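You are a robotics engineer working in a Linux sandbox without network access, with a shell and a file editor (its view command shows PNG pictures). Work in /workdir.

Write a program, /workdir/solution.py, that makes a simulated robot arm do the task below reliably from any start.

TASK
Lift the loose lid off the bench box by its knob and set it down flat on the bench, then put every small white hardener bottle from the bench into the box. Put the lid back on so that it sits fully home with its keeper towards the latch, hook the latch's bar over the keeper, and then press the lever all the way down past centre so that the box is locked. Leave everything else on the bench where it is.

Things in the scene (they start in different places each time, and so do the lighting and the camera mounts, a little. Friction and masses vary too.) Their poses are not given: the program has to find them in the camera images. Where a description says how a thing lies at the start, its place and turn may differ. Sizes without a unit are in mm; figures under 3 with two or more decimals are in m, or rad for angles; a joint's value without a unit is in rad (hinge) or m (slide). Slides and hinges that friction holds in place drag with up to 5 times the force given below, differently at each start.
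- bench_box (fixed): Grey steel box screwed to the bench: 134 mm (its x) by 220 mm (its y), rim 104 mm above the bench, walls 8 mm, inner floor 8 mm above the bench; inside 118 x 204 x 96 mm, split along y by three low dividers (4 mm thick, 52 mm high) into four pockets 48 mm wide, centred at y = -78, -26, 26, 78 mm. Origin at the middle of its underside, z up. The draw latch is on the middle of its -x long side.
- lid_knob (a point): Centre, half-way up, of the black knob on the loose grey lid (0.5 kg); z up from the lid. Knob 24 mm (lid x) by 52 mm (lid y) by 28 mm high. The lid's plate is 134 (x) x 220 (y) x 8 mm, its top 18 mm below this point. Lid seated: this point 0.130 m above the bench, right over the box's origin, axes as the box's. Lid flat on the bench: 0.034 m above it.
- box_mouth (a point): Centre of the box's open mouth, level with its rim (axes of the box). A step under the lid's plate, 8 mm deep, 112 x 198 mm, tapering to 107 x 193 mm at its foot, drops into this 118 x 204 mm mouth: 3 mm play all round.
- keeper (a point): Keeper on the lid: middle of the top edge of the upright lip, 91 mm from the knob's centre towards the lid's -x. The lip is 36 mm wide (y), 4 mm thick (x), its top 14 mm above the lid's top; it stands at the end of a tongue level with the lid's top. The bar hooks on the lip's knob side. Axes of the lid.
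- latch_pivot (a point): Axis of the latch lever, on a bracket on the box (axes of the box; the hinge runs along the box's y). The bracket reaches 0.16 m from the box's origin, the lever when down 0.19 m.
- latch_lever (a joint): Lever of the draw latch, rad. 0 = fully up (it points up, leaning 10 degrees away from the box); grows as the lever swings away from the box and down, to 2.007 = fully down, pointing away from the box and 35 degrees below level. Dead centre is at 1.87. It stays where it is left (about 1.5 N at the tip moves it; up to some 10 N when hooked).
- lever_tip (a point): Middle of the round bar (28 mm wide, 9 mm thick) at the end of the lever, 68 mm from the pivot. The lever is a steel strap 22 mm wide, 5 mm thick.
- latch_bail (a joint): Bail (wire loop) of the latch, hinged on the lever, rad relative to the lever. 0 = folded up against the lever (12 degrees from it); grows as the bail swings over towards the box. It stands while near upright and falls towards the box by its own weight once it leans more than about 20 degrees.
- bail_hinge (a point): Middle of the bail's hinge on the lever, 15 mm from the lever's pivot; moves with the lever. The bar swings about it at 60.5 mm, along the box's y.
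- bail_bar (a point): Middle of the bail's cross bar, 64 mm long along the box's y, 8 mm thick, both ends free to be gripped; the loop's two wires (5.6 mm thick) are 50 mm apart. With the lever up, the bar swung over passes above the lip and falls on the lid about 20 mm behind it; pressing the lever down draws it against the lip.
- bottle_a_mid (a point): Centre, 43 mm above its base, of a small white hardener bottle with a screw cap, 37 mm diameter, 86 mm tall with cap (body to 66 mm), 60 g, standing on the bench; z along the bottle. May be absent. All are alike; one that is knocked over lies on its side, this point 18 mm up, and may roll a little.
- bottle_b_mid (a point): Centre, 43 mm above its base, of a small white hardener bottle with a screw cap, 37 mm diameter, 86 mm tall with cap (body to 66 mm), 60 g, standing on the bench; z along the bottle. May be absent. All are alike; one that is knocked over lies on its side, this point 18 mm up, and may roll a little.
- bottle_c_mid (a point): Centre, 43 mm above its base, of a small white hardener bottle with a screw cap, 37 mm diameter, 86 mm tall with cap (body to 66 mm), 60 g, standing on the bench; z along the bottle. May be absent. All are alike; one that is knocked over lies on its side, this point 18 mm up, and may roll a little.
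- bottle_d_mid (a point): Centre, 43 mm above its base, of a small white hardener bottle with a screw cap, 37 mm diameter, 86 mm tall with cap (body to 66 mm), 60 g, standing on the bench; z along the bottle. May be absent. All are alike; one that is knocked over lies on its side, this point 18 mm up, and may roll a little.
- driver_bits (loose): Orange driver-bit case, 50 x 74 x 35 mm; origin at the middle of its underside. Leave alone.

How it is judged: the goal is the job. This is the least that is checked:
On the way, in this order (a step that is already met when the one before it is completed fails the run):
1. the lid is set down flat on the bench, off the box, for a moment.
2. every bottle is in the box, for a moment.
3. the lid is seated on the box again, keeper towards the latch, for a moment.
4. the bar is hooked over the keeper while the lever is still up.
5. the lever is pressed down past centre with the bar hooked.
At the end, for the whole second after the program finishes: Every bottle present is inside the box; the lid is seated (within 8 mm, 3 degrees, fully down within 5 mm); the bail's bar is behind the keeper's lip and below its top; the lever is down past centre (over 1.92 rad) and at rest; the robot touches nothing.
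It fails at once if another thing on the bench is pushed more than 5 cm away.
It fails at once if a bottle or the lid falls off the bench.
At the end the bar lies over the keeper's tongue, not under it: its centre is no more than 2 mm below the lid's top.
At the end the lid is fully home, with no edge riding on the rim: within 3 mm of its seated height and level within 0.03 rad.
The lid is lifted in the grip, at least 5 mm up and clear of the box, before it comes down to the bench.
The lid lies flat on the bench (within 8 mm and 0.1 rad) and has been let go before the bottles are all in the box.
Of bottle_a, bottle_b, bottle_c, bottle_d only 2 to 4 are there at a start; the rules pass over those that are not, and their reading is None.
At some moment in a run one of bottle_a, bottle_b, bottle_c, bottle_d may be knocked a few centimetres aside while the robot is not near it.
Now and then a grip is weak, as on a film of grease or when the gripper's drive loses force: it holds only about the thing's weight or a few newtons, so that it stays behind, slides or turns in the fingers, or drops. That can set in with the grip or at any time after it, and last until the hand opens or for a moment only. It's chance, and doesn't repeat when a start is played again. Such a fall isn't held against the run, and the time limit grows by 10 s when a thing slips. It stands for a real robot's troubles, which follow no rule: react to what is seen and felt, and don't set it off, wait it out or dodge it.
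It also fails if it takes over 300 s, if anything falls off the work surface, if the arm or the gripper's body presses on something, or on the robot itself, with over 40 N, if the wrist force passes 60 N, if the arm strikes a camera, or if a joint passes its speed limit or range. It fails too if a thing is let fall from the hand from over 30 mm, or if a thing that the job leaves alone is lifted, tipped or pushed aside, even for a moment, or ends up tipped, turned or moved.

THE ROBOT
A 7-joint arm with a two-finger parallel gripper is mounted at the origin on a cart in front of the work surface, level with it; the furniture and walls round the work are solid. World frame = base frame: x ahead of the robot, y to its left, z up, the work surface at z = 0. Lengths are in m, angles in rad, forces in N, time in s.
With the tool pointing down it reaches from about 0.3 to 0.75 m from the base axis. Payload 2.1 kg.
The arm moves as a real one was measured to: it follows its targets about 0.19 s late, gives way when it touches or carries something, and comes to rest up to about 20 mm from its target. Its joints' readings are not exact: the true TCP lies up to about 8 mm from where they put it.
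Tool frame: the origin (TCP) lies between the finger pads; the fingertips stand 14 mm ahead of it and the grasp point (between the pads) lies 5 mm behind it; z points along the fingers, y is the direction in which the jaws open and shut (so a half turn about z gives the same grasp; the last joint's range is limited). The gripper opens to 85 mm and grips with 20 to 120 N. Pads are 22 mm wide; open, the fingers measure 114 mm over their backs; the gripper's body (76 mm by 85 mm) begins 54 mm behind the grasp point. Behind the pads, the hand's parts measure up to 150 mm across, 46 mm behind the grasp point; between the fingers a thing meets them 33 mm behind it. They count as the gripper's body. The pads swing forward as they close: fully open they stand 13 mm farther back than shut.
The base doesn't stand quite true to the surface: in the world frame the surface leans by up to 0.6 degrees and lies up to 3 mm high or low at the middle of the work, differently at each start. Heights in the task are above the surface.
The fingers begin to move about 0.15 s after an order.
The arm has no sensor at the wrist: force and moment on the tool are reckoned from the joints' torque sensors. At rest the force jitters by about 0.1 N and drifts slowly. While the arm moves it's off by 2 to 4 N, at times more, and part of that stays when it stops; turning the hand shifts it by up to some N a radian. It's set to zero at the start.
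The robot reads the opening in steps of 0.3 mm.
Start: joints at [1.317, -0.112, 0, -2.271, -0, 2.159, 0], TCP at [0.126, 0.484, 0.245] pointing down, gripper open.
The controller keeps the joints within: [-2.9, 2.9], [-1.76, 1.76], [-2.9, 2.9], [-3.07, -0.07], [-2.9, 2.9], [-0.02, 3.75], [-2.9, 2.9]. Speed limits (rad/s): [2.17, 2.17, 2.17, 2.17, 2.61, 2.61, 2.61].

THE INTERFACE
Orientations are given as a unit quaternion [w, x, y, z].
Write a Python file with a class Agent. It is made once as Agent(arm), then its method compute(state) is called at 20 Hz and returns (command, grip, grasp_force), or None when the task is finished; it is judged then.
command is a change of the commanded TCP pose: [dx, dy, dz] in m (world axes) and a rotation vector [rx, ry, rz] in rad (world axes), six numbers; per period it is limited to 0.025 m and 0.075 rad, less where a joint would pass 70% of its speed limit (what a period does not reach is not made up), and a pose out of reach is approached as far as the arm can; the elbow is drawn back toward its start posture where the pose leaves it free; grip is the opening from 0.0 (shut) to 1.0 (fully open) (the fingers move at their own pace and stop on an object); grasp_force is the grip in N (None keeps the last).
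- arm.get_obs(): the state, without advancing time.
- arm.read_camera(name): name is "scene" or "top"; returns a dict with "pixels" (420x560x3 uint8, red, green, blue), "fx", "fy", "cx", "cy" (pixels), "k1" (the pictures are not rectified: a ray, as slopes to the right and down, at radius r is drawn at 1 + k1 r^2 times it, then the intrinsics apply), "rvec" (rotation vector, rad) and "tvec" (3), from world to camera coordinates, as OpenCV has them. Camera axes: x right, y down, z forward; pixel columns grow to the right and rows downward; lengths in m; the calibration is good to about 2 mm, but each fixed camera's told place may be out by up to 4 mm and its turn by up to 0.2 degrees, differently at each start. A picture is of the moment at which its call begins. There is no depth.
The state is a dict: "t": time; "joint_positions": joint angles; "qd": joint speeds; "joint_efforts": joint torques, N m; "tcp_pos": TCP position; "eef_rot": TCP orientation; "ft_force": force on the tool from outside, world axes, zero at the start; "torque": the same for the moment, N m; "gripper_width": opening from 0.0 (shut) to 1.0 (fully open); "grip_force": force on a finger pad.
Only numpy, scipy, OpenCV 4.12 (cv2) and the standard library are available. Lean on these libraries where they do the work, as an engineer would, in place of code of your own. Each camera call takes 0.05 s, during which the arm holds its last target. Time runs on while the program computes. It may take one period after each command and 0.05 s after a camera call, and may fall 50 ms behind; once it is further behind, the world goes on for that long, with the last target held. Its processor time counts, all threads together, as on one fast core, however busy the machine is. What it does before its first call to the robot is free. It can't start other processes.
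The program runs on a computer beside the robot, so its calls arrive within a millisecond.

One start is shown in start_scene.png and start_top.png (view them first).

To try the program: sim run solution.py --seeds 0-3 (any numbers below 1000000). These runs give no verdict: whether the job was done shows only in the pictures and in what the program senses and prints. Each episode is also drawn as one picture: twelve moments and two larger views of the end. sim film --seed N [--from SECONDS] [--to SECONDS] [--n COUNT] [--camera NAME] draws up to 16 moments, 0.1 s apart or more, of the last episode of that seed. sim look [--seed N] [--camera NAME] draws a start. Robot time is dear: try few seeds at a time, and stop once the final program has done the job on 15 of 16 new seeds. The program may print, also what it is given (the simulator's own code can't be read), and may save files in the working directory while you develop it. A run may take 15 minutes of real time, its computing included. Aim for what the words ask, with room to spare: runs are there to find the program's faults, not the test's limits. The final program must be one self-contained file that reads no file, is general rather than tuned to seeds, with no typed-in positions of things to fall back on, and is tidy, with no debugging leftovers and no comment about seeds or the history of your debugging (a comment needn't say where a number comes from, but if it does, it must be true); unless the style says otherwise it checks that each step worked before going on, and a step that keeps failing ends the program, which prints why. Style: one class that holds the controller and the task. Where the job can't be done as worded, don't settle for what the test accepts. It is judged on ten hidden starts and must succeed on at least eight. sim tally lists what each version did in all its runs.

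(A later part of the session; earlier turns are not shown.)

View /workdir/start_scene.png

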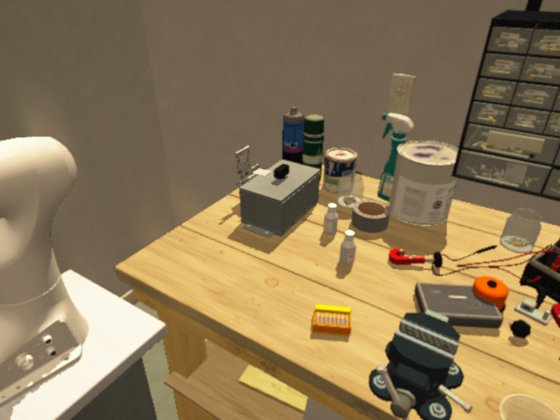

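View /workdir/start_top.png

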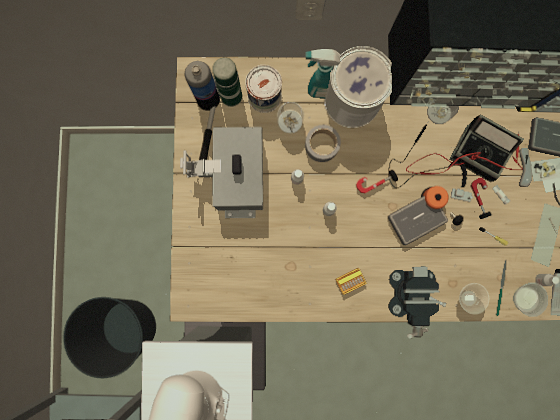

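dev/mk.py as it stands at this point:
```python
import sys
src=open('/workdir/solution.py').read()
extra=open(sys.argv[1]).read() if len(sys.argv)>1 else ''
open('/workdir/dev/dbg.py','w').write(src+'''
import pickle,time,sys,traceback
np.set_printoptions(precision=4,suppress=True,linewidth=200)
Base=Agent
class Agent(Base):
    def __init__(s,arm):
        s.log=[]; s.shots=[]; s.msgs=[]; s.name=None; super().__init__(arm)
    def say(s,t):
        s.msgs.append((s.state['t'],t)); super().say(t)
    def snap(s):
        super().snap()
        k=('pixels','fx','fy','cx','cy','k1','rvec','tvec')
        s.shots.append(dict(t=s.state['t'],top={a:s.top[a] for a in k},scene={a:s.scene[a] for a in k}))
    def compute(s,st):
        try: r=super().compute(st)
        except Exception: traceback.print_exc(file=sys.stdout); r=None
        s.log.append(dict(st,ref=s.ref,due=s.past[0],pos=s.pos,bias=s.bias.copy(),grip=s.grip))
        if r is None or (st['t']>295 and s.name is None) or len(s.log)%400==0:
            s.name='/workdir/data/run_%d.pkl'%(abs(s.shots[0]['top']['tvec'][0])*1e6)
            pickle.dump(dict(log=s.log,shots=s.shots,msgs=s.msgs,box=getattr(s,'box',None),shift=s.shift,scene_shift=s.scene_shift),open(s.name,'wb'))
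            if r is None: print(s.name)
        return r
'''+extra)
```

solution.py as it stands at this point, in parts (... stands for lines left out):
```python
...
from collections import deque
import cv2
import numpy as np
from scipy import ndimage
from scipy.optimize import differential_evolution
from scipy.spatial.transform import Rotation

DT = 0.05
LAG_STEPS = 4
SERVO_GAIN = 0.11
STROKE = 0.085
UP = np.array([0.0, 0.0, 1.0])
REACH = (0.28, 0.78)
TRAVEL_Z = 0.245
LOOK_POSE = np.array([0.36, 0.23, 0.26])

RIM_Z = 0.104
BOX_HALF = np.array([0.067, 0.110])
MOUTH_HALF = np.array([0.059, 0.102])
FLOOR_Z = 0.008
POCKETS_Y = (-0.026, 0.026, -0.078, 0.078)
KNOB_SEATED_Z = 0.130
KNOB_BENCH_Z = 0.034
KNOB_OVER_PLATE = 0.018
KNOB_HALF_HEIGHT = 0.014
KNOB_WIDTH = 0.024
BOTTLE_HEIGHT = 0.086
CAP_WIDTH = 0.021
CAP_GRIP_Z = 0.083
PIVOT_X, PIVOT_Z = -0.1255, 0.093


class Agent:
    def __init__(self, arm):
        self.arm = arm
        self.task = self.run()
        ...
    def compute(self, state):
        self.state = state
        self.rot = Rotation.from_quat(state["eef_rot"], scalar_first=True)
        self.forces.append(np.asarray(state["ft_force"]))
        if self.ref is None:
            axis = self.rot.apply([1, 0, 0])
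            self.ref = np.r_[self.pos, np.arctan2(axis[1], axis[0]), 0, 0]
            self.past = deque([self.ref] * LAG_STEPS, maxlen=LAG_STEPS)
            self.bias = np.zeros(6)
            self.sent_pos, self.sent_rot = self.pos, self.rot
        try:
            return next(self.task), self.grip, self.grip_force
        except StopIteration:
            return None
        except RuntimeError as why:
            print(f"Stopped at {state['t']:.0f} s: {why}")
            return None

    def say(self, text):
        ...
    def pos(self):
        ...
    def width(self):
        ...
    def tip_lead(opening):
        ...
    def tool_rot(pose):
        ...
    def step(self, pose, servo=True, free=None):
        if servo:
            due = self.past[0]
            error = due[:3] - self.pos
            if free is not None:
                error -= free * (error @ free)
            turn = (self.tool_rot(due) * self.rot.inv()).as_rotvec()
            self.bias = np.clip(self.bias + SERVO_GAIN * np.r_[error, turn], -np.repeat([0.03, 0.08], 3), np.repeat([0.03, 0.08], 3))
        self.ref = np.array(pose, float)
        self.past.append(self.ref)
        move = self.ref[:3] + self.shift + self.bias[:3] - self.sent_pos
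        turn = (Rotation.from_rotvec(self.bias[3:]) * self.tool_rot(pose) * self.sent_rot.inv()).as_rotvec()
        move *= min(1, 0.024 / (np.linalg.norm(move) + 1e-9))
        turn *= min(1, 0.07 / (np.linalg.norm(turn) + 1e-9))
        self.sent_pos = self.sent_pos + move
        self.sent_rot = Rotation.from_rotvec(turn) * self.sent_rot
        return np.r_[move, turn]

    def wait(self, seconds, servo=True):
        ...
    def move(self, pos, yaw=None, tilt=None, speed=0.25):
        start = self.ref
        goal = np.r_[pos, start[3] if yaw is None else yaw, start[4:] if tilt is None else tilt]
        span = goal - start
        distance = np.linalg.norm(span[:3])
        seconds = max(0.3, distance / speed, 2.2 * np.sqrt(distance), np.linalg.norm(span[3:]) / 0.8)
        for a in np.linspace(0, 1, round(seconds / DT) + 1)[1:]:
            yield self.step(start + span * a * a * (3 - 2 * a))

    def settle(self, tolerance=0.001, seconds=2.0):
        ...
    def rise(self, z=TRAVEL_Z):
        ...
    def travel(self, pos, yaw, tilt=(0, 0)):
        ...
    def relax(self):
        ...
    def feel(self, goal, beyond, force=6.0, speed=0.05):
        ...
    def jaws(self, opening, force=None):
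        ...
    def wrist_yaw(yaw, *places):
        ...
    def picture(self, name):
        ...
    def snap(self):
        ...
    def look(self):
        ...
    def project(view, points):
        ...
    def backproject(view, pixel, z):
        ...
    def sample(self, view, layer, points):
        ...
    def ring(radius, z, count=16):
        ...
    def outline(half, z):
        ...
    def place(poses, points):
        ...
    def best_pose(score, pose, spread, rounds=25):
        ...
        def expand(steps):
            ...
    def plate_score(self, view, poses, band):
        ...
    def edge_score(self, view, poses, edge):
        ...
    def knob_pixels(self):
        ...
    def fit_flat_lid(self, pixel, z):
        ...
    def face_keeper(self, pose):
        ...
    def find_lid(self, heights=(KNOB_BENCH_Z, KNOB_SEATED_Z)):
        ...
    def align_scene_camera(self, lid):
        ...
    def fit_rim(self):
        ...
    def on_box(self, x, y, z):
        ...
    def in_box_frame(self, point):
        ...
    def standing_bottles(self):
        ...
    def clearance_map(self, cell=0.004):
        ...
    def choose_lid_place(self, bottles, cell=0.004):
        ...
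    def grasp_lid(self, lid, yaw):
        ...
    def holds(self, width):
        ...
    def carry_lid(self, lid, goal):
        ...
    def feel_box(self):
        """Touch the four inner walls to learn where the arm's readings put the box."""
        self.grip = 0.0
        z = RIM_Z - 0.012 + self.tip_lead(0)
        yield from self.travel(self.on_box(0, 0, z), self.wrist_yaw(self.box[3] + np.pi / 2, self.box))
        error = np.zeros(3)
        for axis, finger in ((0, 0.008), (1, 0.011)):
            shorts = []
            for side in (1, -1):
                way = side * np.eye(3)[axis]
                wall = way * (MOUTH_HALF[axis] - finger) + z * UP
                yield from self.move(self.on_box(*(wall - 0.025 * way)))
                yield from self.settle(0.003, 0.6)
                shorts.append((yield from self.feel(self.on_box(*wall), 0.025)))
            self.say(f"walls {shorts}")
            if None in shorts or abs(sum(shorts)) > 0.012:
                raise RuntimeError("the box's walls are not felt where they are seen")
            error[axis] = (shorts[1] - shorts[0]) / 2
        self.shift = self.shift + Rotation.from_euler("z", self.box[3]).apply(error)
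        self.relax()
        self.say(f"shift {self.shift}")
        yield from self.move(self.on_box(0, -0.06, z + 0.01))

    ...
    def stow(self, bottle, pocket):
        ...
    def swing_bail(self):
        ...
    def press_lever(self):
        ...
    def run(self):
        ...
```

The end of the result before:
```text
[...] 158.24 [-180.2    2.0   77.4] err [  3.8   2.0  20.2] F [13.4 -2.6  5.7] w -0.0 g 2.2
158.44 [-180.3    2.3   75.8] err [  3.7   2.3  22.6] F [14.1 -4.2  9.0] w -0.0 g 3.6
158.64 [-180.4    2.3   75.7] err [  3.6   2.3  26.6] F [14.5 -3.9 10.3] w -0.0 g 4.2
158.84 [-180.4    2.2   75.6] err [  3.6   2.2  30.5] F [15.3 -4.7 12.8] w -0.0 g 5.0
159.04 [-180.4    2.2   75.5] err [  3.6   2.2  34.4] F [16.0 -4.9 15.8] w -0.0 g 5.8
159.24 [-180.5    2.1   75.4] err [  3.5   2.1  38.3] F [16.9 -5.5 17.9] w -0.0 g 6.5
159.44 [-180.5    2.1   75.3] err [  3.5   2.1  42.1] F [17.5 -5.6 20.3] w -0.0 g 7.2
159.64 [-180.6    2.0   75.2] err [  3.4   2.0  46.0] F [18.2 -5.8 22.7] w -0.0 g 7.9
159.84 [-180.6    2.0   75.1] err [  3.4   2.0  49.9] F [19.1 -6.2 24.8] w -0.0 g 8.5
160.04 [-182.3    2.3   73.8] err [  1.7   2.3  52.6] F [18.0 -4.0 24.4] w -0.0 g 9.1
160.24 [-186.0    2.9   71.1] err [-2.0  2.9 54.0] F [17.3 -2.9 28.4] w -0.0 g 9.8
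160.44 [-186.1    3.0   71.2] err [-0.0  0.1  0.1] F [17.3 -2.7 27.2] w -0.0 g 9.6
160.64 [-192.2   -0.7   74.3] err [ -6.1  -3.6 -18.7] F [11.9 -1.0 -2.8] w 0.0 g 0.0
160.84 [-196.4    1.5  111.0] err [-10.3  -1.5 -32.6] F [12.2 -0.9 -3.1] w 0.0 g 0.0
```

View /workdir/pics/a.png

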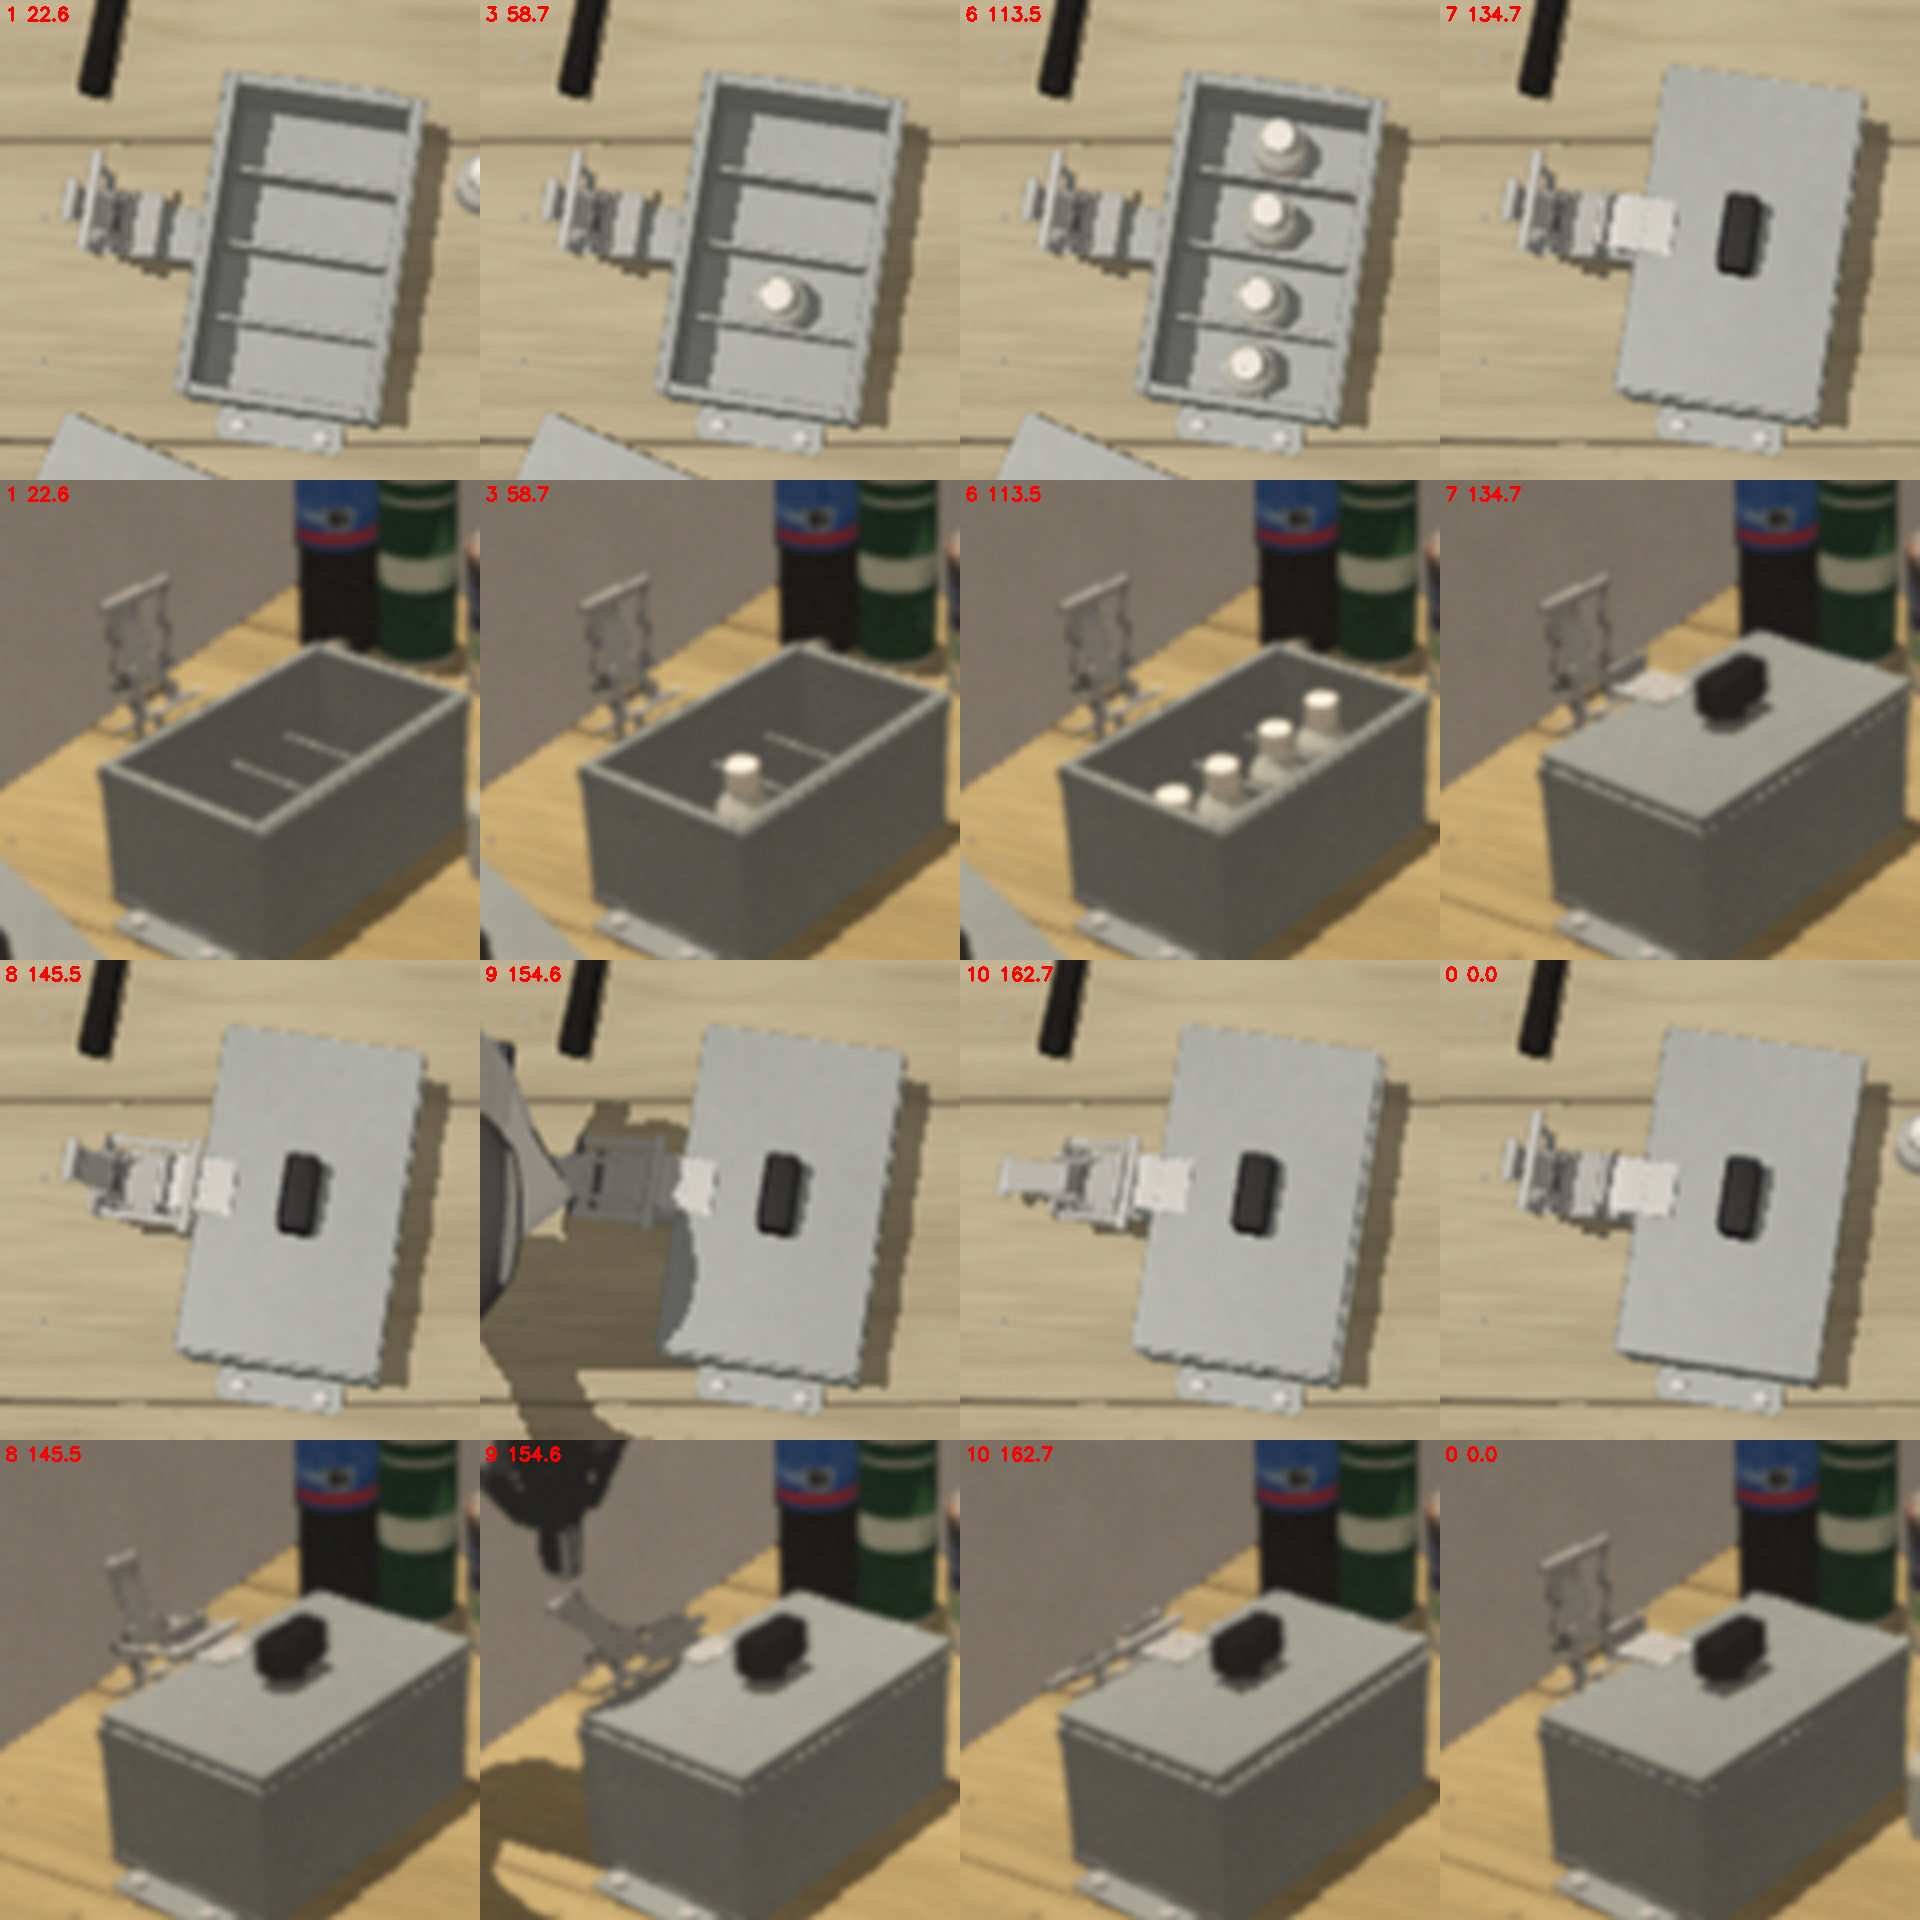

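```bash
cd /workdir; cat > dev/fit.py <<'E'
import pickle,numpy as np
from scipy.optimize import least_squares
from scipy.signal import lfilter
from scipy.spatial.transform import Rotation as Rot
np.set_printoptions(precision=3,suppress=True,linewidth=200)
r=pickle.load(open('data/run_222274.pkl','rb')); L=r['log']
cmd=np.array([l['ref'][:3]+l['bias'][:3]+l['tcp_pos']-l['pos'] for l in L]); p=np.array([l['tcp_pos'] for l in L]); t=np.array([l['t'] for l in L])
m=(t>40)&(t<155)
for ax in range(3):
    X=np.stack([np.roll(cmd[:,ax],k) for k in range(1,16)],1)
    v=np.gradient(p[:,ax]); X=np.c_[X,np.tanh(v/.0005),np.ones(len(X))]
    c=np.linalg.lstsq(X[m],p[m,ax],rcond=None)[0]; print(ax,c,np.std(X[m]@c-p[m,ax]),(c[:15]*np.arange(1,16)).sum())
def res(x,d):
    y=lfilter([x[0]*x[1]],np.convolve([1,x[0]-1],[1,x[1]-1]),np.roll(cmd,d,0),axis=0); return (y-p-x[2:])[m].ravel()
for d in (1,2,3):
    s=least_squares(res,[.5,.6,0,0,0],args=(d,)); print(d,s.x,np.std(s.fun))
for d in (3,4,5,6): print(d,np.std((np.roll(cmd,d,0)-p)[m],0))
def down(y): return Rot.from_euler('ZX',[y,np.pi])
for l in L[::4]:
    if 6<l['t']<21 or 121<l['t']<132: print('%.1f'%l['t'],(l['pos']-l['due'][:3])*1e3,(Rot.from_quat(l['eef_rot'],scalar_first=True)*down(l['due'][3]).inv()).as_rotvec()*1e3,np.round(l['ft_force'],1),np.round(l['torque'],2))
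E
python3 dev/fit.py
```

```text
0 [-0.278  0.041  0.213  0.178  0.512  0.252 -0.004  0.123  0.081 -0.192  0.065  0.132  0.167 -0.751  0.464 -0.003 -0.001] 0.004484094873790504 5.904193750187435
1 [ 0.328 -0.681  0.294  0.426  0.386  0.078  0.122  0.214  0.092 -0.085 -0.211  0.425  0.924 -2.982  1.671 -0.003 -0.001] 0.0030663263575695546 4.592591543317784
2 [ 0.022  0.007  0.085  0.128  0.191  0.219  0.202  0.154  0.114  0.085  0.043 -0.064 -0.196 -0.375  0.391 -0.001 -0.004] 0.004209092130133492 5.361298702462643
1 [ 0.329  0.329 -0.001  0.001  0.003] 0.005896607961445958
2 [ 0.393  0.393 -0.001  0.001  0.003] 0.005436042622519984
3 [ 0.487  0.487 -0.001  0.001  0.003] 0.005139928733453555
3 [0.011 0.012 0.01 ]
4 [0.009 0.006 0.007]
5 [0.006 0.004 0.005]
6 [0.005 0.009 0.005]
6.1 [ 0.217 -0.334 -0.206] [ 3.514 -3.699 16.637] [ 5.2 -5.6 -1. ] [-1.   -0.74 -0.36]
6.3 [ 0.134 -0.091 -0.331] [ 1.431 -2.493 10.153] [ 5.4 -6.2 -2. ] [-1.11 -0.76 -0.36]
6.5 [-0.208  0.32   2.122] [ 1.082 -1.021  4.418] [ 4.9 -5.7 -0.4] [-0.99 -0.72 -0.34]
6.7 [-3.24   1.387  7.863] [4.042 4.291 0.985] [ 4.6 -5.1 -0.2] [-0.83 -0.68 -0.32]
6.9 [-5.335  1.949 11.373] [ 4.12   1.967 -0.39 ] [ 3.1 -4.4 -1. ] [-0.79 -0.44 -0.24]
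7.1 [-4.695  1.611 12.008] [ 2.247 -0.004 -0.639] [ 3.4 -5.9 -0.6] [-1.02 -0.44 -0.27]
7.3 [-3.237  1.024  9.817] [ 0.441  0.309 -0.465] [ 5.1 -5.3 -0.6] [-0.89 -0.81 -0.35]
7.5 [-2.607  0.699  6.933] [-0.308  1.444 -0.226] [ 5.8 -7.5 -1.5] [-1.29 -0.85 -0.4 ]
7.7 [-2.013  0.501  7.201] [-0.371  0.723 -0.108] [ 6.  -5.  -0.9] [-0.86 -0.91 -0.37]
7.9 [-1.424  0.316  7.815] [-0.351 -0.237 -0.084] [ 5.8 -5.6  0. ] [-0.93 -0.9  -0.38]
8.1 [-1.13   0.247 11.466] [-1.241 -0.714 -1.998] [ 3.6 -5.   4.9] [-0.99 -0.31 -0.45]
8.3 [ 0.013  0.005 -0.019] [-1.438 -0.779 -3.135] [ 2.6 -4.5  7.3] [-0.99 -0.06 -0.47]
8.5 [ 1.638 -0.555 -6.149] [-3.177 -5.158 -1.679] [ 4.9 -6.4 -0.9] [-1.09 -0.74 -0.37]
8.7 [ 6.928 -2.102 -6.007] [ -7.41  -20.939   0.192] [ 3.3 -6.1 -0.8] [-1.03 -0.4  -0.27]
8.9 [ 6.316 -1.776 -0.698] [ -5.849 -20.536   1.233] [ 4.5 -5.7 -0.6] [-0.97 -0.63 -0.34]
9.1 [ 3.622 -0.981  0.875] [ -2.403 -11.736   2.105] [ 3.1 -8.1 -0.7] [-1.36 -0.39 -0.31]
9.3 [ 1.7   -0.474  0.578] [-0.352 -4.725  1.848] [ 4.  -6.5  0.9] [-1.05 -0.56 -0.31]
9.5 [ 0.785 -0.175  0.219] [ 0.38  -1.141  1.1  ] [ 4.8 -6.8 -0.6] [-1.16 -0.68 -0.34]
9.7 [ 0.481 -0.068  0.072] [0.486 0.116 0.456] [ 4.2 -7.5 -0.5] [-1.25 -0.64 -0.35]
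9.9 [ 0.431 -0.06   0.028] [0.522 0.318 0.245] [ 4.6 -7.6 -0.7] [-1.29 -0.68 -0.36]
10.1 [ 0.407 -0.183  0.028] [0.194 0.425 0.566] [  4.1 -11.7   1.4] [-2.52 -0.43 -0.2 ]
10.3 [-1.085 -4.973  1.07 ] [-5.201  2.118 -0.767] [ 4.  -8.1 -1.7] [-1.38 -0.66 -0.38]
10.5 [ 0.198  0.636 -1.343] [-4.58   1.915 -0.18 ] [ 5.2 -5.6 -2.4] [-0.97 -0.88 -0.27]
10.7 [ -2.475   0.266 -18.681] [-0.524 11.603 -2.537] [ 5.5 -6.7 -5.8] [-1.17 -0.86 -0.39]
10.9 [ -2.436  -0.312 -11.751] [ 2.387 12.875 -4.33 ] [ 3.5 -6.1 -4.7] [-1.06 -0.52 -0.26]
11.1 [ 0.31  -0.348  1.616] [ 1.432  2.581 -3.945] [ 3.8 -6.4 -5.5] [-1.18 -0.54 -0.3 ]
11.3 [22.35  -4.306  3.885] [ 3.885  6.177 -5.897] [ 4.8 -6.5 -5. ] [-1.2  -0.71 -0.26]
11.5 [32.275 -6.395  0.527] [ 13.779  34.691 -13.069] [ 4.2 -6.4 -6.8] [-1.22 -0.68 -0.26]
11.7 [23.091 -4.983  1.973] [ 13.215  38.888 -18.519] [ 4.7 -7.  -6.7] [-1.3  -0.82 -0.34]
11.9 [-4.693  2.314  5.641] [  8.885  23.231 -14.674] [ 2.2 -5.3 -7.1] [-1.03 -0.35 -0.29]
12.1 [-20.699   5.754   7.026] [  2.315  -0.977 -33.439] [ 4.8 -6.1 -5.5] [-1.07 -0.68 -0.38]
12.3 [-15.725  -0.443   4.34 ] [ -2.098  -9.547 -67.145] [ 2.2 -5.1 -5.9] [-0.86 -0.25 -0.19]
12.5 [-5.32 -3.96  1.86] [ -3.646  -5.996 -86.442] [ 5.3 -4.7 -4.5] [-0.86 -0.8  -0.29]
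12.7 [ 4.007 -4.803 -2.367] [ -2.463   4.185 -88.325] [ 4.3 -3.6 -6.3] [-0.69 -0.71 -0.19]
12.9 [ 8.136 -5.276 -4.479] [ -2.531   8.537 -77.233] [ 3.  -2.9 -5.2] [-0.53 -0.49 -0.07]
13.1 [ 7.845 -4.489 -2.994] [ -4.042   1.511 -56.094] [ 2.9 -0.  -4.1] [-0.03 -0.42 -0.1 ]
13.3 [ 4.929 -2.107 -0.642] [ -4.978 -10.841 -26.502] [ 0.5 -1.7 -5.9] [-0.39 -0.08  0.05]
13.5 [0.127 1.242 0.776] [ -3.927 -17.189  10.508] [-1.2  0.3 -5.5] [-0.03  0.24  0.06]
13.7 [-3.605  3.186  1.63 ] [ -2.439 -15.877  35.826] [ 0.6 -0.9 -5.6] [-0.25 -0.07  0.02]
13.9 [-4.159  3.264  1.483] [ -2.112 -13.844  36.149] [ 0.7 -0.4 -5.1] [-0.13 -0.09 -0.01]
14.1 [-4.506  3.295  1.359] [ -1.908 -12.556  36.108] [ 0.1  0.3 -5.2] [-0.02 -0.   -0.01]
14.3 [-4.991  1.959  1.095] [ -1.805 -11.517  32.089] [-0.7  0.4 -4.7] [ 0.04  0.09 -0.  ]
14.5 [-5.16  -0.613  0.176] [-1.782 -8.223 24.002] [ 0.2 -0.6 -4.9] [-0.15 -0.02  0.01]
14.7 [-3.144 -2.202 -0.21 ] [-0.19  -5.374 12.326] [ 0.4  0.5 -5.7] [ 0.01 -0.1  -0.05]
14.9 [-0.844 -1.902 -0.383] [ 0.637 -1.931  4.104] [ 0.1 -0.2 -5.2] [-0.14 -0.04  0.01]
15.1 [ 0.5   -0.853 -0.506] [0.119 0.767 0.535] [-0.3 -0.2 -5.1] [-0.12  0.03  0.01]
15.3 [ 0.781 -0.283 -0.473] [-0.188  1.761 -0.858] [-0.7 -0.7 -4.4] [-0.16  0.14  0.05]
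15.5 [ 0.74  -0.187  0.072] [-0.522  2.015 -2.493] [-0.8 -0.9 -5. ] [-0.2   0.13  0.07]
15.7 [ 0.128 -0.117  5.81 ] [-0.266  5.691 -4.124] [ 1.3 -0.1 -5.7] [-0.11 -0.31 -0.04]
15.9 [-2.533  0.231  9.929] [ 1.744 21.741 -5.484] [-1.   1.1 -4.4] [ 0.12  0.12 -0.02]
16.1 [-0.898 -0.04  11.581] [ 1.208 21.89  -6.576] [ 0.2  0.6 -4.8] [ 0.07 -0.07 -0.03]
16.3 [ 0.558 -0.081 10.968] [-0.231 14.216 -7.285] [ 0.1  0.2 -3.6] [ 0.05 -0.01 -0.01]
16.5 [ 0.519  0.156 10.655] [-1.128  7.646 -8.002] [ 1.6 -0.1 -5. ] [-0.07 -0.34 -0.06]
16.7 [ 0.151  0.438 11.   ] [-1.746  2.672 -8.749] [-0.2  0.9 -5.4] [ 0.07 -0.01 -0.03]
16.9 [-0.072  0.612 11.427] [-2.205 -0.068 -9.625] [ 1.1 -0.2 -4. ] [-0.07 -0.15 -0.02]
17.1 [-0.058  0.6   11.713] [-2.333 -0.861 -9.613] [ 0.6  1.  -3.6] [ 0.18 -0.06 -0.06]
17.3 [ 0.133  0.509 11.893] [-1.565 -0.745 -5.858] [ 0.6 -0.9 -6.1] [-0.26 -0.14  0.01]
17.5 [ 0.325  0.29  12.011] [-0.795 -0.389 -2.297] [-0.7 -2.7 -5.5] [-0.5   0.1   0.11]
17.7 [ 0.41  -0.056 12.106] [-0.222 -0.159 -0.401] [-1.3 -0.7 -5.4] [-0.17  0.18  0.07]
17.9 [ 0.214 -0.493 11.686] [0.169 0.065 0.075] [-0.1  0.3 -5.4] [ 0.   -0.01 -0.01]
18.1 [-0.693 -0.845  9.103] [ 0.529  1.912 -0.171] [ 1.3  1.4 -4. ] [ 0.17 -0.21 -0.1 ]
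18.3 [-1.179 -0.632  7.857] [ 0.787  2.597 -0.27 ] [-0.2 -0.3 -5.6] [-0.16 -0.01  0.02]
18.5 [-0.743  0.381  8.338] [0.795 0.627 0.271] [ 1.  -1.1 -3.9] [-0.2  -0.13  0.01]
18.7 [-0.585  1.144  8.607] [ 0.729 -0.757  0.783] [-0.4  0.7 -5.4] [ 0.04  0.01 -0.02]
18.9 [ 0.638  1.008 11.265] [-0.267 -5.991 -0.054] [-0.6  0.6  0.4] [-0.33  0.45 -0.09]
19.1 [ 0.964  0.865 15.209] [-0.069 -7.451 -0.9  ] [-0.9  0.1  4.9] [-0.37  0.74 -0.06]
19.3 [ 1.193  0.755 19.179] [ 0.263 -8.509 -0.532] [-1.8  1.3  8.7] [-0.12  1.11 -0.08]
19.5 [ 0.387 -0.119  0.235] [ 0.213 -9.374 -0.598] [-0.4  0.6  0.2] [-0.3   0.6  -0.13]
19.7 [ 1.351 -0.589  0.823] [ -0.162 -11.315  -1.36 ] [ 1.   2.1 -1.9] [ 0.18  0.13 -0.17]
19.9 [ 2.579 -0.778  1.579] [ -0.654 -13.75   -1.188] [ 0.3  0.9 -0.8] [ 0.14 -0.03 -0.05]
20.1 [ 5.489 -1.276  3.503] [ -1.807 -19.815  -0.98 ] [0.6 1.6 0.1] [ 0.27 -0.01 -0.07]
20.3 [ 5.632 -1.316  3.656] [ -1.933 -20.232  -0.966] [ 0.3  1.9 -0.2] [ 0.26  0.01 -0.07]
20.5 [ 5.434 -1.141 -7.539] [ -1.103 -17.793  -0.848] [ 1.9  0.8 -1.8] [ 0.09 -0.34 -0.1 ]
20.7 [  5.111   0.11  -31.562] [ 8.718  8.616 -0.559] [-0.3  1.  -3.4] [ 0.04 -0.01 -0.03]
20.9 [  9.413   0.919 -32.8  ] [18.497 19.617  2.119] [ 0.3  0.1 -1.7] [-0.1  -0.08 -0.  ]
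121.2 [ 3.094 -2.46   2.547] [ 0.388 -2.315  0.539] [ 0.  -0.2 -0.9] [-0.12  0.    0.01]
121.4 [-0.197 -1.652  1.018] [ 1.382  3.145 -1.408] [1.  0.4 1.2] [ 0.08 -0.09 -0.05]
121.6 [-1.31  -0.65   0.442] [ 1.775  5.227 -1.359] [1.6 0.9 0.6] [ 0.16 -0.22 -0.09]
121.8 [-1.292  0.1    0.382] [ 1.748  5.454 -0.653] [ 1.2  1.3 -0.4] [ 0.16 -0.16 -0.08]
122.0 [-1.235  0.359  0.386] [ 1.69   5.459 -0.149] [ 1.2  1.3 -0.8] [ 0.17 -0.19 -0.08]
122.2 [-1.235  0.363  0.388] [ 1.648  5.471 -0.102] [ 1.2  1.3 -1.1] [ 0.13 -0.21 -0.08]
122.4 [-1.232  0.34   0.395] [ 1.597  5.453 -0.121] [ 1.1  1.  -1.1] [ 0.07 -0.22 -0.08]
122.6 [-1.23   0.335  0.399] [ 1.552  5.455 -0.086] [ 1.1  0.9 -1.2] [ 0.08 -0.2  -0.07]
122.8 [-1.23   0.338  0.4  ] [ 1.511  5.459 -0.054] [ 1.1  0.7 -1.1] [ 0.07 -0.21 -0.07]
123.0 [-1.226  0.338  0.404] [ 1.464  5.454 -0.012] [ 1.   1.  -1.5] [ 0.09 -0.22 -0.08]
123.2 [-0.963  0.563  1.43 ] [ 1.466  2.092 -0.531] [-0.2  1.   0.1] [-0.16 -0.42 -0.03]
123.4 [ 0.07  -0.028 -1.342] [ 1.032  1.947 -0.039] [ 0.3  1.7 -3.3] [ 0.12 -0.22 -0.07]
123.6 [ -2.187   0.34  -25.023] [-2.834 12.284  1.859] [ 1.4 -0.9 -5.9] [-0.2  -0.27 -0.02]
123.8 [ -3.192   2.491 -38.421] [ 5.356 30.18   2.315] [ 0.5  1.8 -7.8] [ 0.15 -0.21 -0.08]
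124.0 [  2.875   3.227 -19.143] [15.614 12.849  1.841] [ 1.7  0.6 -5.4] [-0.04 -0.33 -0.07]
124.2 [ 2.687  3.019 13.59 ] [ 17.06  -23.285   0.634] [-0.7  0.1 -2.5] [-0.07  0.18  0.02]
124.4 [-0.258  1.824 21.469] [ 10.861 -31.869   1.319] [ 1.   0.3 -4.9] [-0.06 -0.05 -0.02]
124.6 [-10.01    4.812  13.613] [ 5.593 -9.277 36.603] [ 0.5 -0.3 -4.4] [-0.12 -0.04  0.01]
124.8 [-18.325   6.596   4.275] [-5.082  6.089 74.571] [ 0.9  1.1 -6. ] [ 0.09 -0.18 -0.07]
125.0 [-16.629   4.861   0.729] [-17.25    5.33   94.237] [ 2.7 -0.5 -6.2] [-0.19 -0.48 -0.11]
125.2 [-10.061   3.639   0.39 ] [-16.485   2.968  91.691] [ 3.5 -1.7 -5.2] [-0.29 -0.55 -0.14]
125.4 [-4.051  2.511 -0.427] [-11.541   3.592  74.195] [ 3.8 -2.6 -6.1] [-0.51 -0.56 -0.17]
125.6 [ 0.087  0.884 -1.845] [-6.877  4.499 46.485] [ 4.9 -4.8 -5. ] [-0.84 -0.73 -0.28]
125.8 [ 3.092 -1.33  -2.885] [-3.727  3.655 10.967] [ 5.2 -5.7 -5.5] [-1.01 -0.78 -0.34]
126.0 [ 4.314 -3.508 -3.081] [ -1.372   1.91  -29.128] [ 2.4 -7.6 -5. ] [-1.3  -0.3  -0.28]
126.2 [-14.067  -0.387   0.165] [ -3.256  -7.708 -34.7  ] [ 2.4 -6.  -6.8] [-1.06 -0.24 -0.31]
126.4 [-25.51    1.371   6.185] [-12.282 -29.852 -23.607] [ 3.9 -6.2 -4.9] [-1.05 -0.48 -0.36]
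126.6 [-19.675   0.644   6.146] [-11.422 -28.125 -11.839] [ 3.6 -7.  -4.1] [-1.16 -0.49 -0.32]
126.8 [ 3.48  -1.882 -2.757] [ -3.983 -11.149  -3.484] [ 6.3 -6.1 -5.5] [-1.06 -0.89 -0.33]
127.0 [ 18.563  -4.176 -12.619] [ 1.692  4.564 -0.409] [ 5.2 -5.9 -5.7] [-1.05 -0.78 -0.32]
127.2 [ 17.923  -4.008 -12.367] [ 3.526 10.682 -0.432] [ 4.3 -6.3 -5. ] [-1.11 -0.65 -0.31]
127.4 [17.036 -3.756 -6.554] [ 2.939  9.243 -0.423] [ 5.9 -6.7 -6. ] [-1.19 -0.92 -0.38]
127.6 [12.173 -2.284 -0.372] [ 1.657  5.504 -0.479] [ 4.2 -6.4 -4.9] [-1.14 -0.63 -0.31]
127.8 [3.773 0.266 2.376] [ 2.401  8.566 -0.478] [ 5.3 -5.4 -3.7] [-0.95 -0.83 -0.36]
128.0 [-2.621  2.199  2.642] [ 3.72  13.28  -0.502] [ 4.4 -6.7 -4.8] [-1.19 -0.67 -0.34]
128.2 [-5.248  3.016  1.873] [ 4.707 16.433 -0.538] [ 5.2 -4.9 -5.5] [-0.9  -0.82 -0.33]
128.4 [-5.495  3.105  1.585] [ 4.925 16.85  -0.616] [ 5.5 -5.6 -4.9] [-0.99 -0.85 -0.35]
128.6 [-4.025  2.379  1.976] [ 3.087 10.796 -1.146] [ 4.2 -5.7 -5.5] [-1.03 -0.63 -0.29]
128.8 [-2.634  1.373  2.141] [ 0.908  4.199 -2.067] [ 5.  -4.7 -5.6] [-0.87 -0.71 -0.32]
129.0 [-2.157  0.898  6.212] [-0.54  -0.643 -2.727] [ 5.8 -5.2 -6.5] [-0.98 -0.77 -0.35]
129.2 [-3.029  1.12  10.594] [-1.371 -3.807 -2.898] [ 4.8 -6.2 -4.6] [-1.09 -0.69 -0.35]
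129.4 [-2.987  1.141  9.198] [-0.723 -2.262 -2.904] [ 4.8 -6.1 -5.7] [-1.1  -0.7  -0.36]
129.6 [-2.379  0.908  6.157] [ 0.051 -0.16  -3.029] [ 4.9 -5.9 -4.4] [-1.02 -0.72 -0.34]
129.8 [-1.87   0.735  5.956] [ 0.24   0.195 -3.087] [ 4.9 -6.1 -5.7] [-1.1  -0.74 -0.36]
130.0 [-1.207  0.56   6.63 ] [ 0.111 -0.506 -3.062] [ 5.8 -7.3 -5.2] [-1.26 -0.85 -0.4 ]
130.2 [-0.471  0.311  7.498] [-0.189 -1.691 -3.132] [ 1.  -4.6 -0.8] [-0.83 -0.04 -0.25]
130.4 [-0.471  0.304 11.496] [-0.19  -1.691 -3.151] [ 1.5 -5.  -0.6] [-0.98 -0.05 -0.28]
130.6 [-0.499  0.311 15.438] [-0.159 -1.587 -3.146] [ 0.7 -4.7  1.5] [-0.92  0.16 -0.27]
130.8 [-0.528  0.32  19.38 ] [-0.126 -1.487 -3.145] [ 0.2 -4.6  3.8] [-0.87  0.28 -0.27]
131.0 [-0.553  0.328 23.328] [-0.094 -1.393 -3.149] [-0.3 -4.2  6.1] [-0.81  0.46 -0.26]
131.2 [0.002 0.002 0.003] [-0.087 -1.359 -3.148] [-0.3 -4.1  6.9] [-0.76  0.51 -0.26]
131.4 [ 0.124 -0.042  0.301] [-0.24  -1.875 -3.165] [ 2.2 -4.6 -2.1] [-0.92 -0.16 -0.27]
131.6 [ 0.129 -0.042  0.308] [-0.249 -1.885 -3.153] [ 2.  -4.6 -2.2] [-0.92 -0.17 -0.28]
131.8 [ 4.507 -1.452  4.418] [ -3.094 -11.175  -3.272] [ 4.  -6.   0.2] [-0.99 -0.54 -0.3 ]
132.0 [ 6.253 -1.99   6.052] [ -4.214 -14.868  -3.285] [ 4.3 -6.2 -0.9] [-1.08 -0.56 -0.32]
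scipy/optimize/_lsq/trf.py:527: RuntimeWarning: overflow encountered in dot
  cost_new = 0.5 * np.dot(f_new, f_new)
```

```bash
cd /workdir; python3 - <<'E'
s=open('solution.py').read()
s=s.replace('LAG_STEPS = 4\nSERVO_GAIN = 0.11','LAG_STEPS = 5\nSERVO_P, SERVO_I = 0.3, 0.13\nBIAS_LIMIT = np.repeat([0.03, 0.08], 3)')
s=s.replace('''            self.bias = np.clip(self.bias + SERVO_GAIN * np.r_[error, turn], -np.repeat([0.03, 0.08], 3), np.repeat([0.03, 0.08], 3))
''','''            error = np.r_[error, turn]
            self.bias = np.clip(self.bias + SERVO_I * error + SERVO_P * (error - self.error), -BIAS_LIMIT, BIAS_LIMIT)
            self.error = error
''')
s=s.replace('self.bias = np.zeros(6)','self.bias, self.error = np.zeros(6), np.zeros(6)')
s=s.replace('2.2 * np.sqrt(distance)','2.8 * np.sqrt(distance)').replace('(0, 0.008), (1','(0, 0.012), (1').replace('-0.1255, 0.093','-0.1255, 0.091')
open('solution.py','w').write(s)
E
python3 dev/mk.py; time sim run dev/dbg.py --seeds 1,5,9,11
```

```text
seed 1: ran (127.15 s, 3.5 s of it while the program computed)
  peaks (forces smoothed over 0.04 s; joint_speed as a share of its limit): {'wrist_N': 28.97, 'joint_speed': 0.59}
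  printed:
      0.0 s  lid [ 0.6038 -0.1001  0.13   -1.4374  0.      0.    ] park [ 0.36   -0.076   0.034  -0.1284  0.      0.    ] bottles [[ 0.6526 -0.2833  0.    ]
     [ 0.4716 -0.3604  0.    ]]
      7.8 s  plate short 0.00013485817340433415
      9.9 s  knob 0.0224 98 [ 0.0004 -0.0072  0.0005]
     19.2 s  lid down short 0.003124472931088279 [-0.0007  0.0003  0.0021]
     23.1 s  lid-park [-0.0057  0.0111  0.      0.0057  0.      0.    ] rim-lid [-0.0007  0.001   0.     -0.002   0.      0.    ]
     33.3 s  walls [np.float64(-0.009765866470883114), np.float64(0.010573924476341857)]
     41.0 s  walls [np.float64(-0.005661982611681797), np.float64(0.005059904197906684)]
     41.0 s  shift [ 0.0066 -0.0094  0.0001]
     50.9 s  cap 0.0204 39
     57.3 s  bottle down short -0.00029791737700665677 [ 0.0001 -0.0255  0.0907]
     67.9 s  cap 0.0204 38
     75.6 s  bottle down short 0.004215801846103526 [-0.0002  0.0266  0.0952]
     87.5 s  plate short 0.0009295685339811566
     89.5 s  knob 0.0224 99 [-0.0009  0.0002  0.0006]
     93.9 s  lid-box [-0.2484  0.0348  0.034   1.2833  0.      0.    ]
    122.8 s  lever short -0.0019112524194221658 [-0.1821  0.      0.0721]
    /workdir/data/run_231893.pkl
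seed 5: ran (135.4 s, 3.55 s of it while the program computed)
  peaks (forces smoothed over 0.04 s; joint_speed as a share of its limit): {'wrist_N': 31.66, 'joint_speed': 0.58}
  printed:
      0.0 s  lid [ 0.6547 -0.1262  0.13   -1.6391  0.      0.    ] park [ 0.372  -0.088   0.034  -1.6391  0.      0.    ] bottles [[ 0.5509 -0.3939  0.    ]
     [ 0.4355 -0.409   0.    ]]
      8.1 s  plate short 0.0011695861172599659
     10.2 s  knob 0.0224 99 [-0.0006 -0.0062 -0.0002]
     18.4 s  lid down short 0.0006253689568243015 [ 0.0014  0.0002 -0.0004]
     22.4 s  lid-park [ 0.0024  0.0041  0.     -0.011   0.      0.    ] rim-lid [-0.0008 -0.0026  0.      0.0002  0.      0.    ]
     32.3 s  walls [np.float64(-0.00492357928635111), np.float64(0.006199742470186539)]
     39.7 s  walls [np.float64(-0.005318730649694025), np.float64(0.005034680015099314)]
     39.7 s  shift [ 0.0048 -0.0059  0.0012]
     50.8 s  cap 0.0201 39
     58.7 s  bottle down short 0.0015625990242432025 [ 0.0002 -0.0252  0.0926]
     69.6 s  cap 0.0201 39
     77.5 s  bottle down short 0.001995696639039257 [0.     0.0266 0.093 ]
     89.5 s  plate short -0.0003827731389586947
     91.5 s  knob 0.0224 100 [-0.0011 -0.0002 -0.0009]
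     99.5 s  lid down short 6.554439066958073e-05 [ 0.0001  0.0003 -0.0009]
    103.4 s  lid-box [ 0.0011  0.0007  0.13   -0.0029  0.      0.    ]
    130.9 s  lever short -0.00068200155921605 [-0.1827  0.0008  0.0733]
    /workdir/data/run_227075.pkl
seed 9: ran (149.54 s, 2.89 s of it while the program computed)
  peaks (forces smoothed over 0.04 s; joint_speed as a share of its limit): {'wrist_N': 48.42, 'joint_speed': 0.46}
  printed:
      0.0 s  lid [ 0.6003 -0.1941  0.13   -1.4947  0.      0.    ] park [ 0.384  -0.076   0.034  -0.9711  0.      0.    ] bottles [[ 0.6287 -0.3463  0.    ]
     [ 0.5563 -0.319   0.    ]
     [ 0.5563 -0.4025  0.    ]
     [ 0.4781 -0.3769  0.    ]]
      8.4 s  plate short -0.00020317569857812579
     10.9 s  knob 0.0224 98 [-0.0002 -0.0063  0.0004]
     19.0 s  lid down short 0.0019239557108770636 [ 0.0002 -0.0003  0.0009]
     22.9 s  lid-park [ 0.0013  0.0034  0.     -0.0066  0.      0.    ] rim-lid [-0.0015 -0.0017  0.      0.0062  0.      0.    ]
     33.1 s  walls [np.float64(-0.0058246412525537646), np.float64(0.007130788405296818)]
     40.8 s  walls [np.float64(0.002605416320750051), np.float64(-0.00338108461455472)]
     40.8 s  shift [-0.0025 -0.0067 -0.0002]
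     51.4 s  cap 0.0204 39
     59.4 s  bottle down short -0.0024456308532194437 [ 0.0001 -0.0242  0.0886]
     70.7 s  cap 0.0204 38
     78.2 s  bottle down short -0.0021330630890790403 [-0.0001  0.0267  0.0889]
     89.1 s  cap 0.0000 20
    100.1 s  cap 0.0000 20
    112.1 s  plate short 5.6901560686741653e-05
    114.0 s  knob 0.0224 98 [-0.001  -0.0004 -0.0003]
    118.5 s  lid-box [-0.2133  0.1239  0.034   0.4861  0.      0.    ]
    145.1 s  lever short -0.0030286453506082472 [-0.1826  0.0018  0.071 ]
    /workdir/data/run_221615.pkl
seed 11: ran (173.47 s, 2.42 s of it while the program computed)
  peaks (forces smoothed over 0.04 s; joint_speed as a share of its limit): {'wrist_N': 28.62, 'joint_speed': 0.57}
  printed:
      0.0 s  lid [ 0.6113 -0.1831  0.13   -1.7113  0.      0.    ] park [ 0.372  -0.092   0.034  -0.6641  0.      0.    ] bottles [[ 0.5823 -0.337   0.    ]
     [ 0.5085 -0.3875  0.    ]
     [ 0.4648 -0.286   0.    ]
     [ 0.395  -0.4096  0.    ]]
      8.1 s  plate short -0.000847694899508894
     10.3 s  knob 0.0224 100 [-0.0006 -0.004  -0.0003]
     19.2 s  lid down short -0.001214374400902149 [ 0.0019 -0.0005 -0.0022]
     23.2 s  lid-park [ 0.0027  0.0072  0.     -0.0128  0.      0.    ] rim-lid [-0.0008 -0.0008  0.     -0.0003  0.      0.    ]
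     33.2 s  walls [np.float64(-0.0038159971817737838), np.float64(0.004749534287411827)]
     40.8 s  walls [np.float64(-0.009512950851016933), np.float64(0.009116570482914638)]
     40.8 s  shift [ 0.0086 -0.0055 -0.0008]
     52.6 s  cap 0.0204 39
     59.3 s  bottle down short -0.0007216037350834814 [ 0.0003 -0.0254  0.0903]
     70.3 s  cap 0.0204 39
     78.3 s  bottle down short -0.0005348853500383999 [-0.0002  0.0266  0.0905]
     89.8 s  cap 0.0204 39
     97.1 s  bottle down short -0.0006891549261822949 [-0.     -0.0773  0.0903]
    108.0 s  cap 0.0204 39
    115.5 s  bottle down short 0.00022224689366077965 [-0.      0.0784  0.0912]
    127.2 s  plate short -0.001885977086643089
    129.5 s  knob 0.0224 98 [-0.0012  0.0004 -0.0023]
    137.8 s  lid down short -0.0001289552067692823 [-0.0008  0.0007 -0.0011]
    141.8 s  lid-box [ 0.0031  0.      0.13   -0.0001  0.      0.    ]
    168.9 s  lever short -0.003238837431797814 [-0.1826  0.002   0.0708]
    /workdir/data/run_235408.pkl
seed 1 drawn, picture: /workdir/pics/film_18_1.png
seed 5 drawn, picture: /workdir/pics/film_18_5.png
seed 9 drawn, picture: /workdir/pics/film_18_9.png
seed 11 drawn, picture: /workdir/pics/film_18_11.png
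4 run

real	4m13.963s
user	0m0.036s
sys	0m0.011s
```

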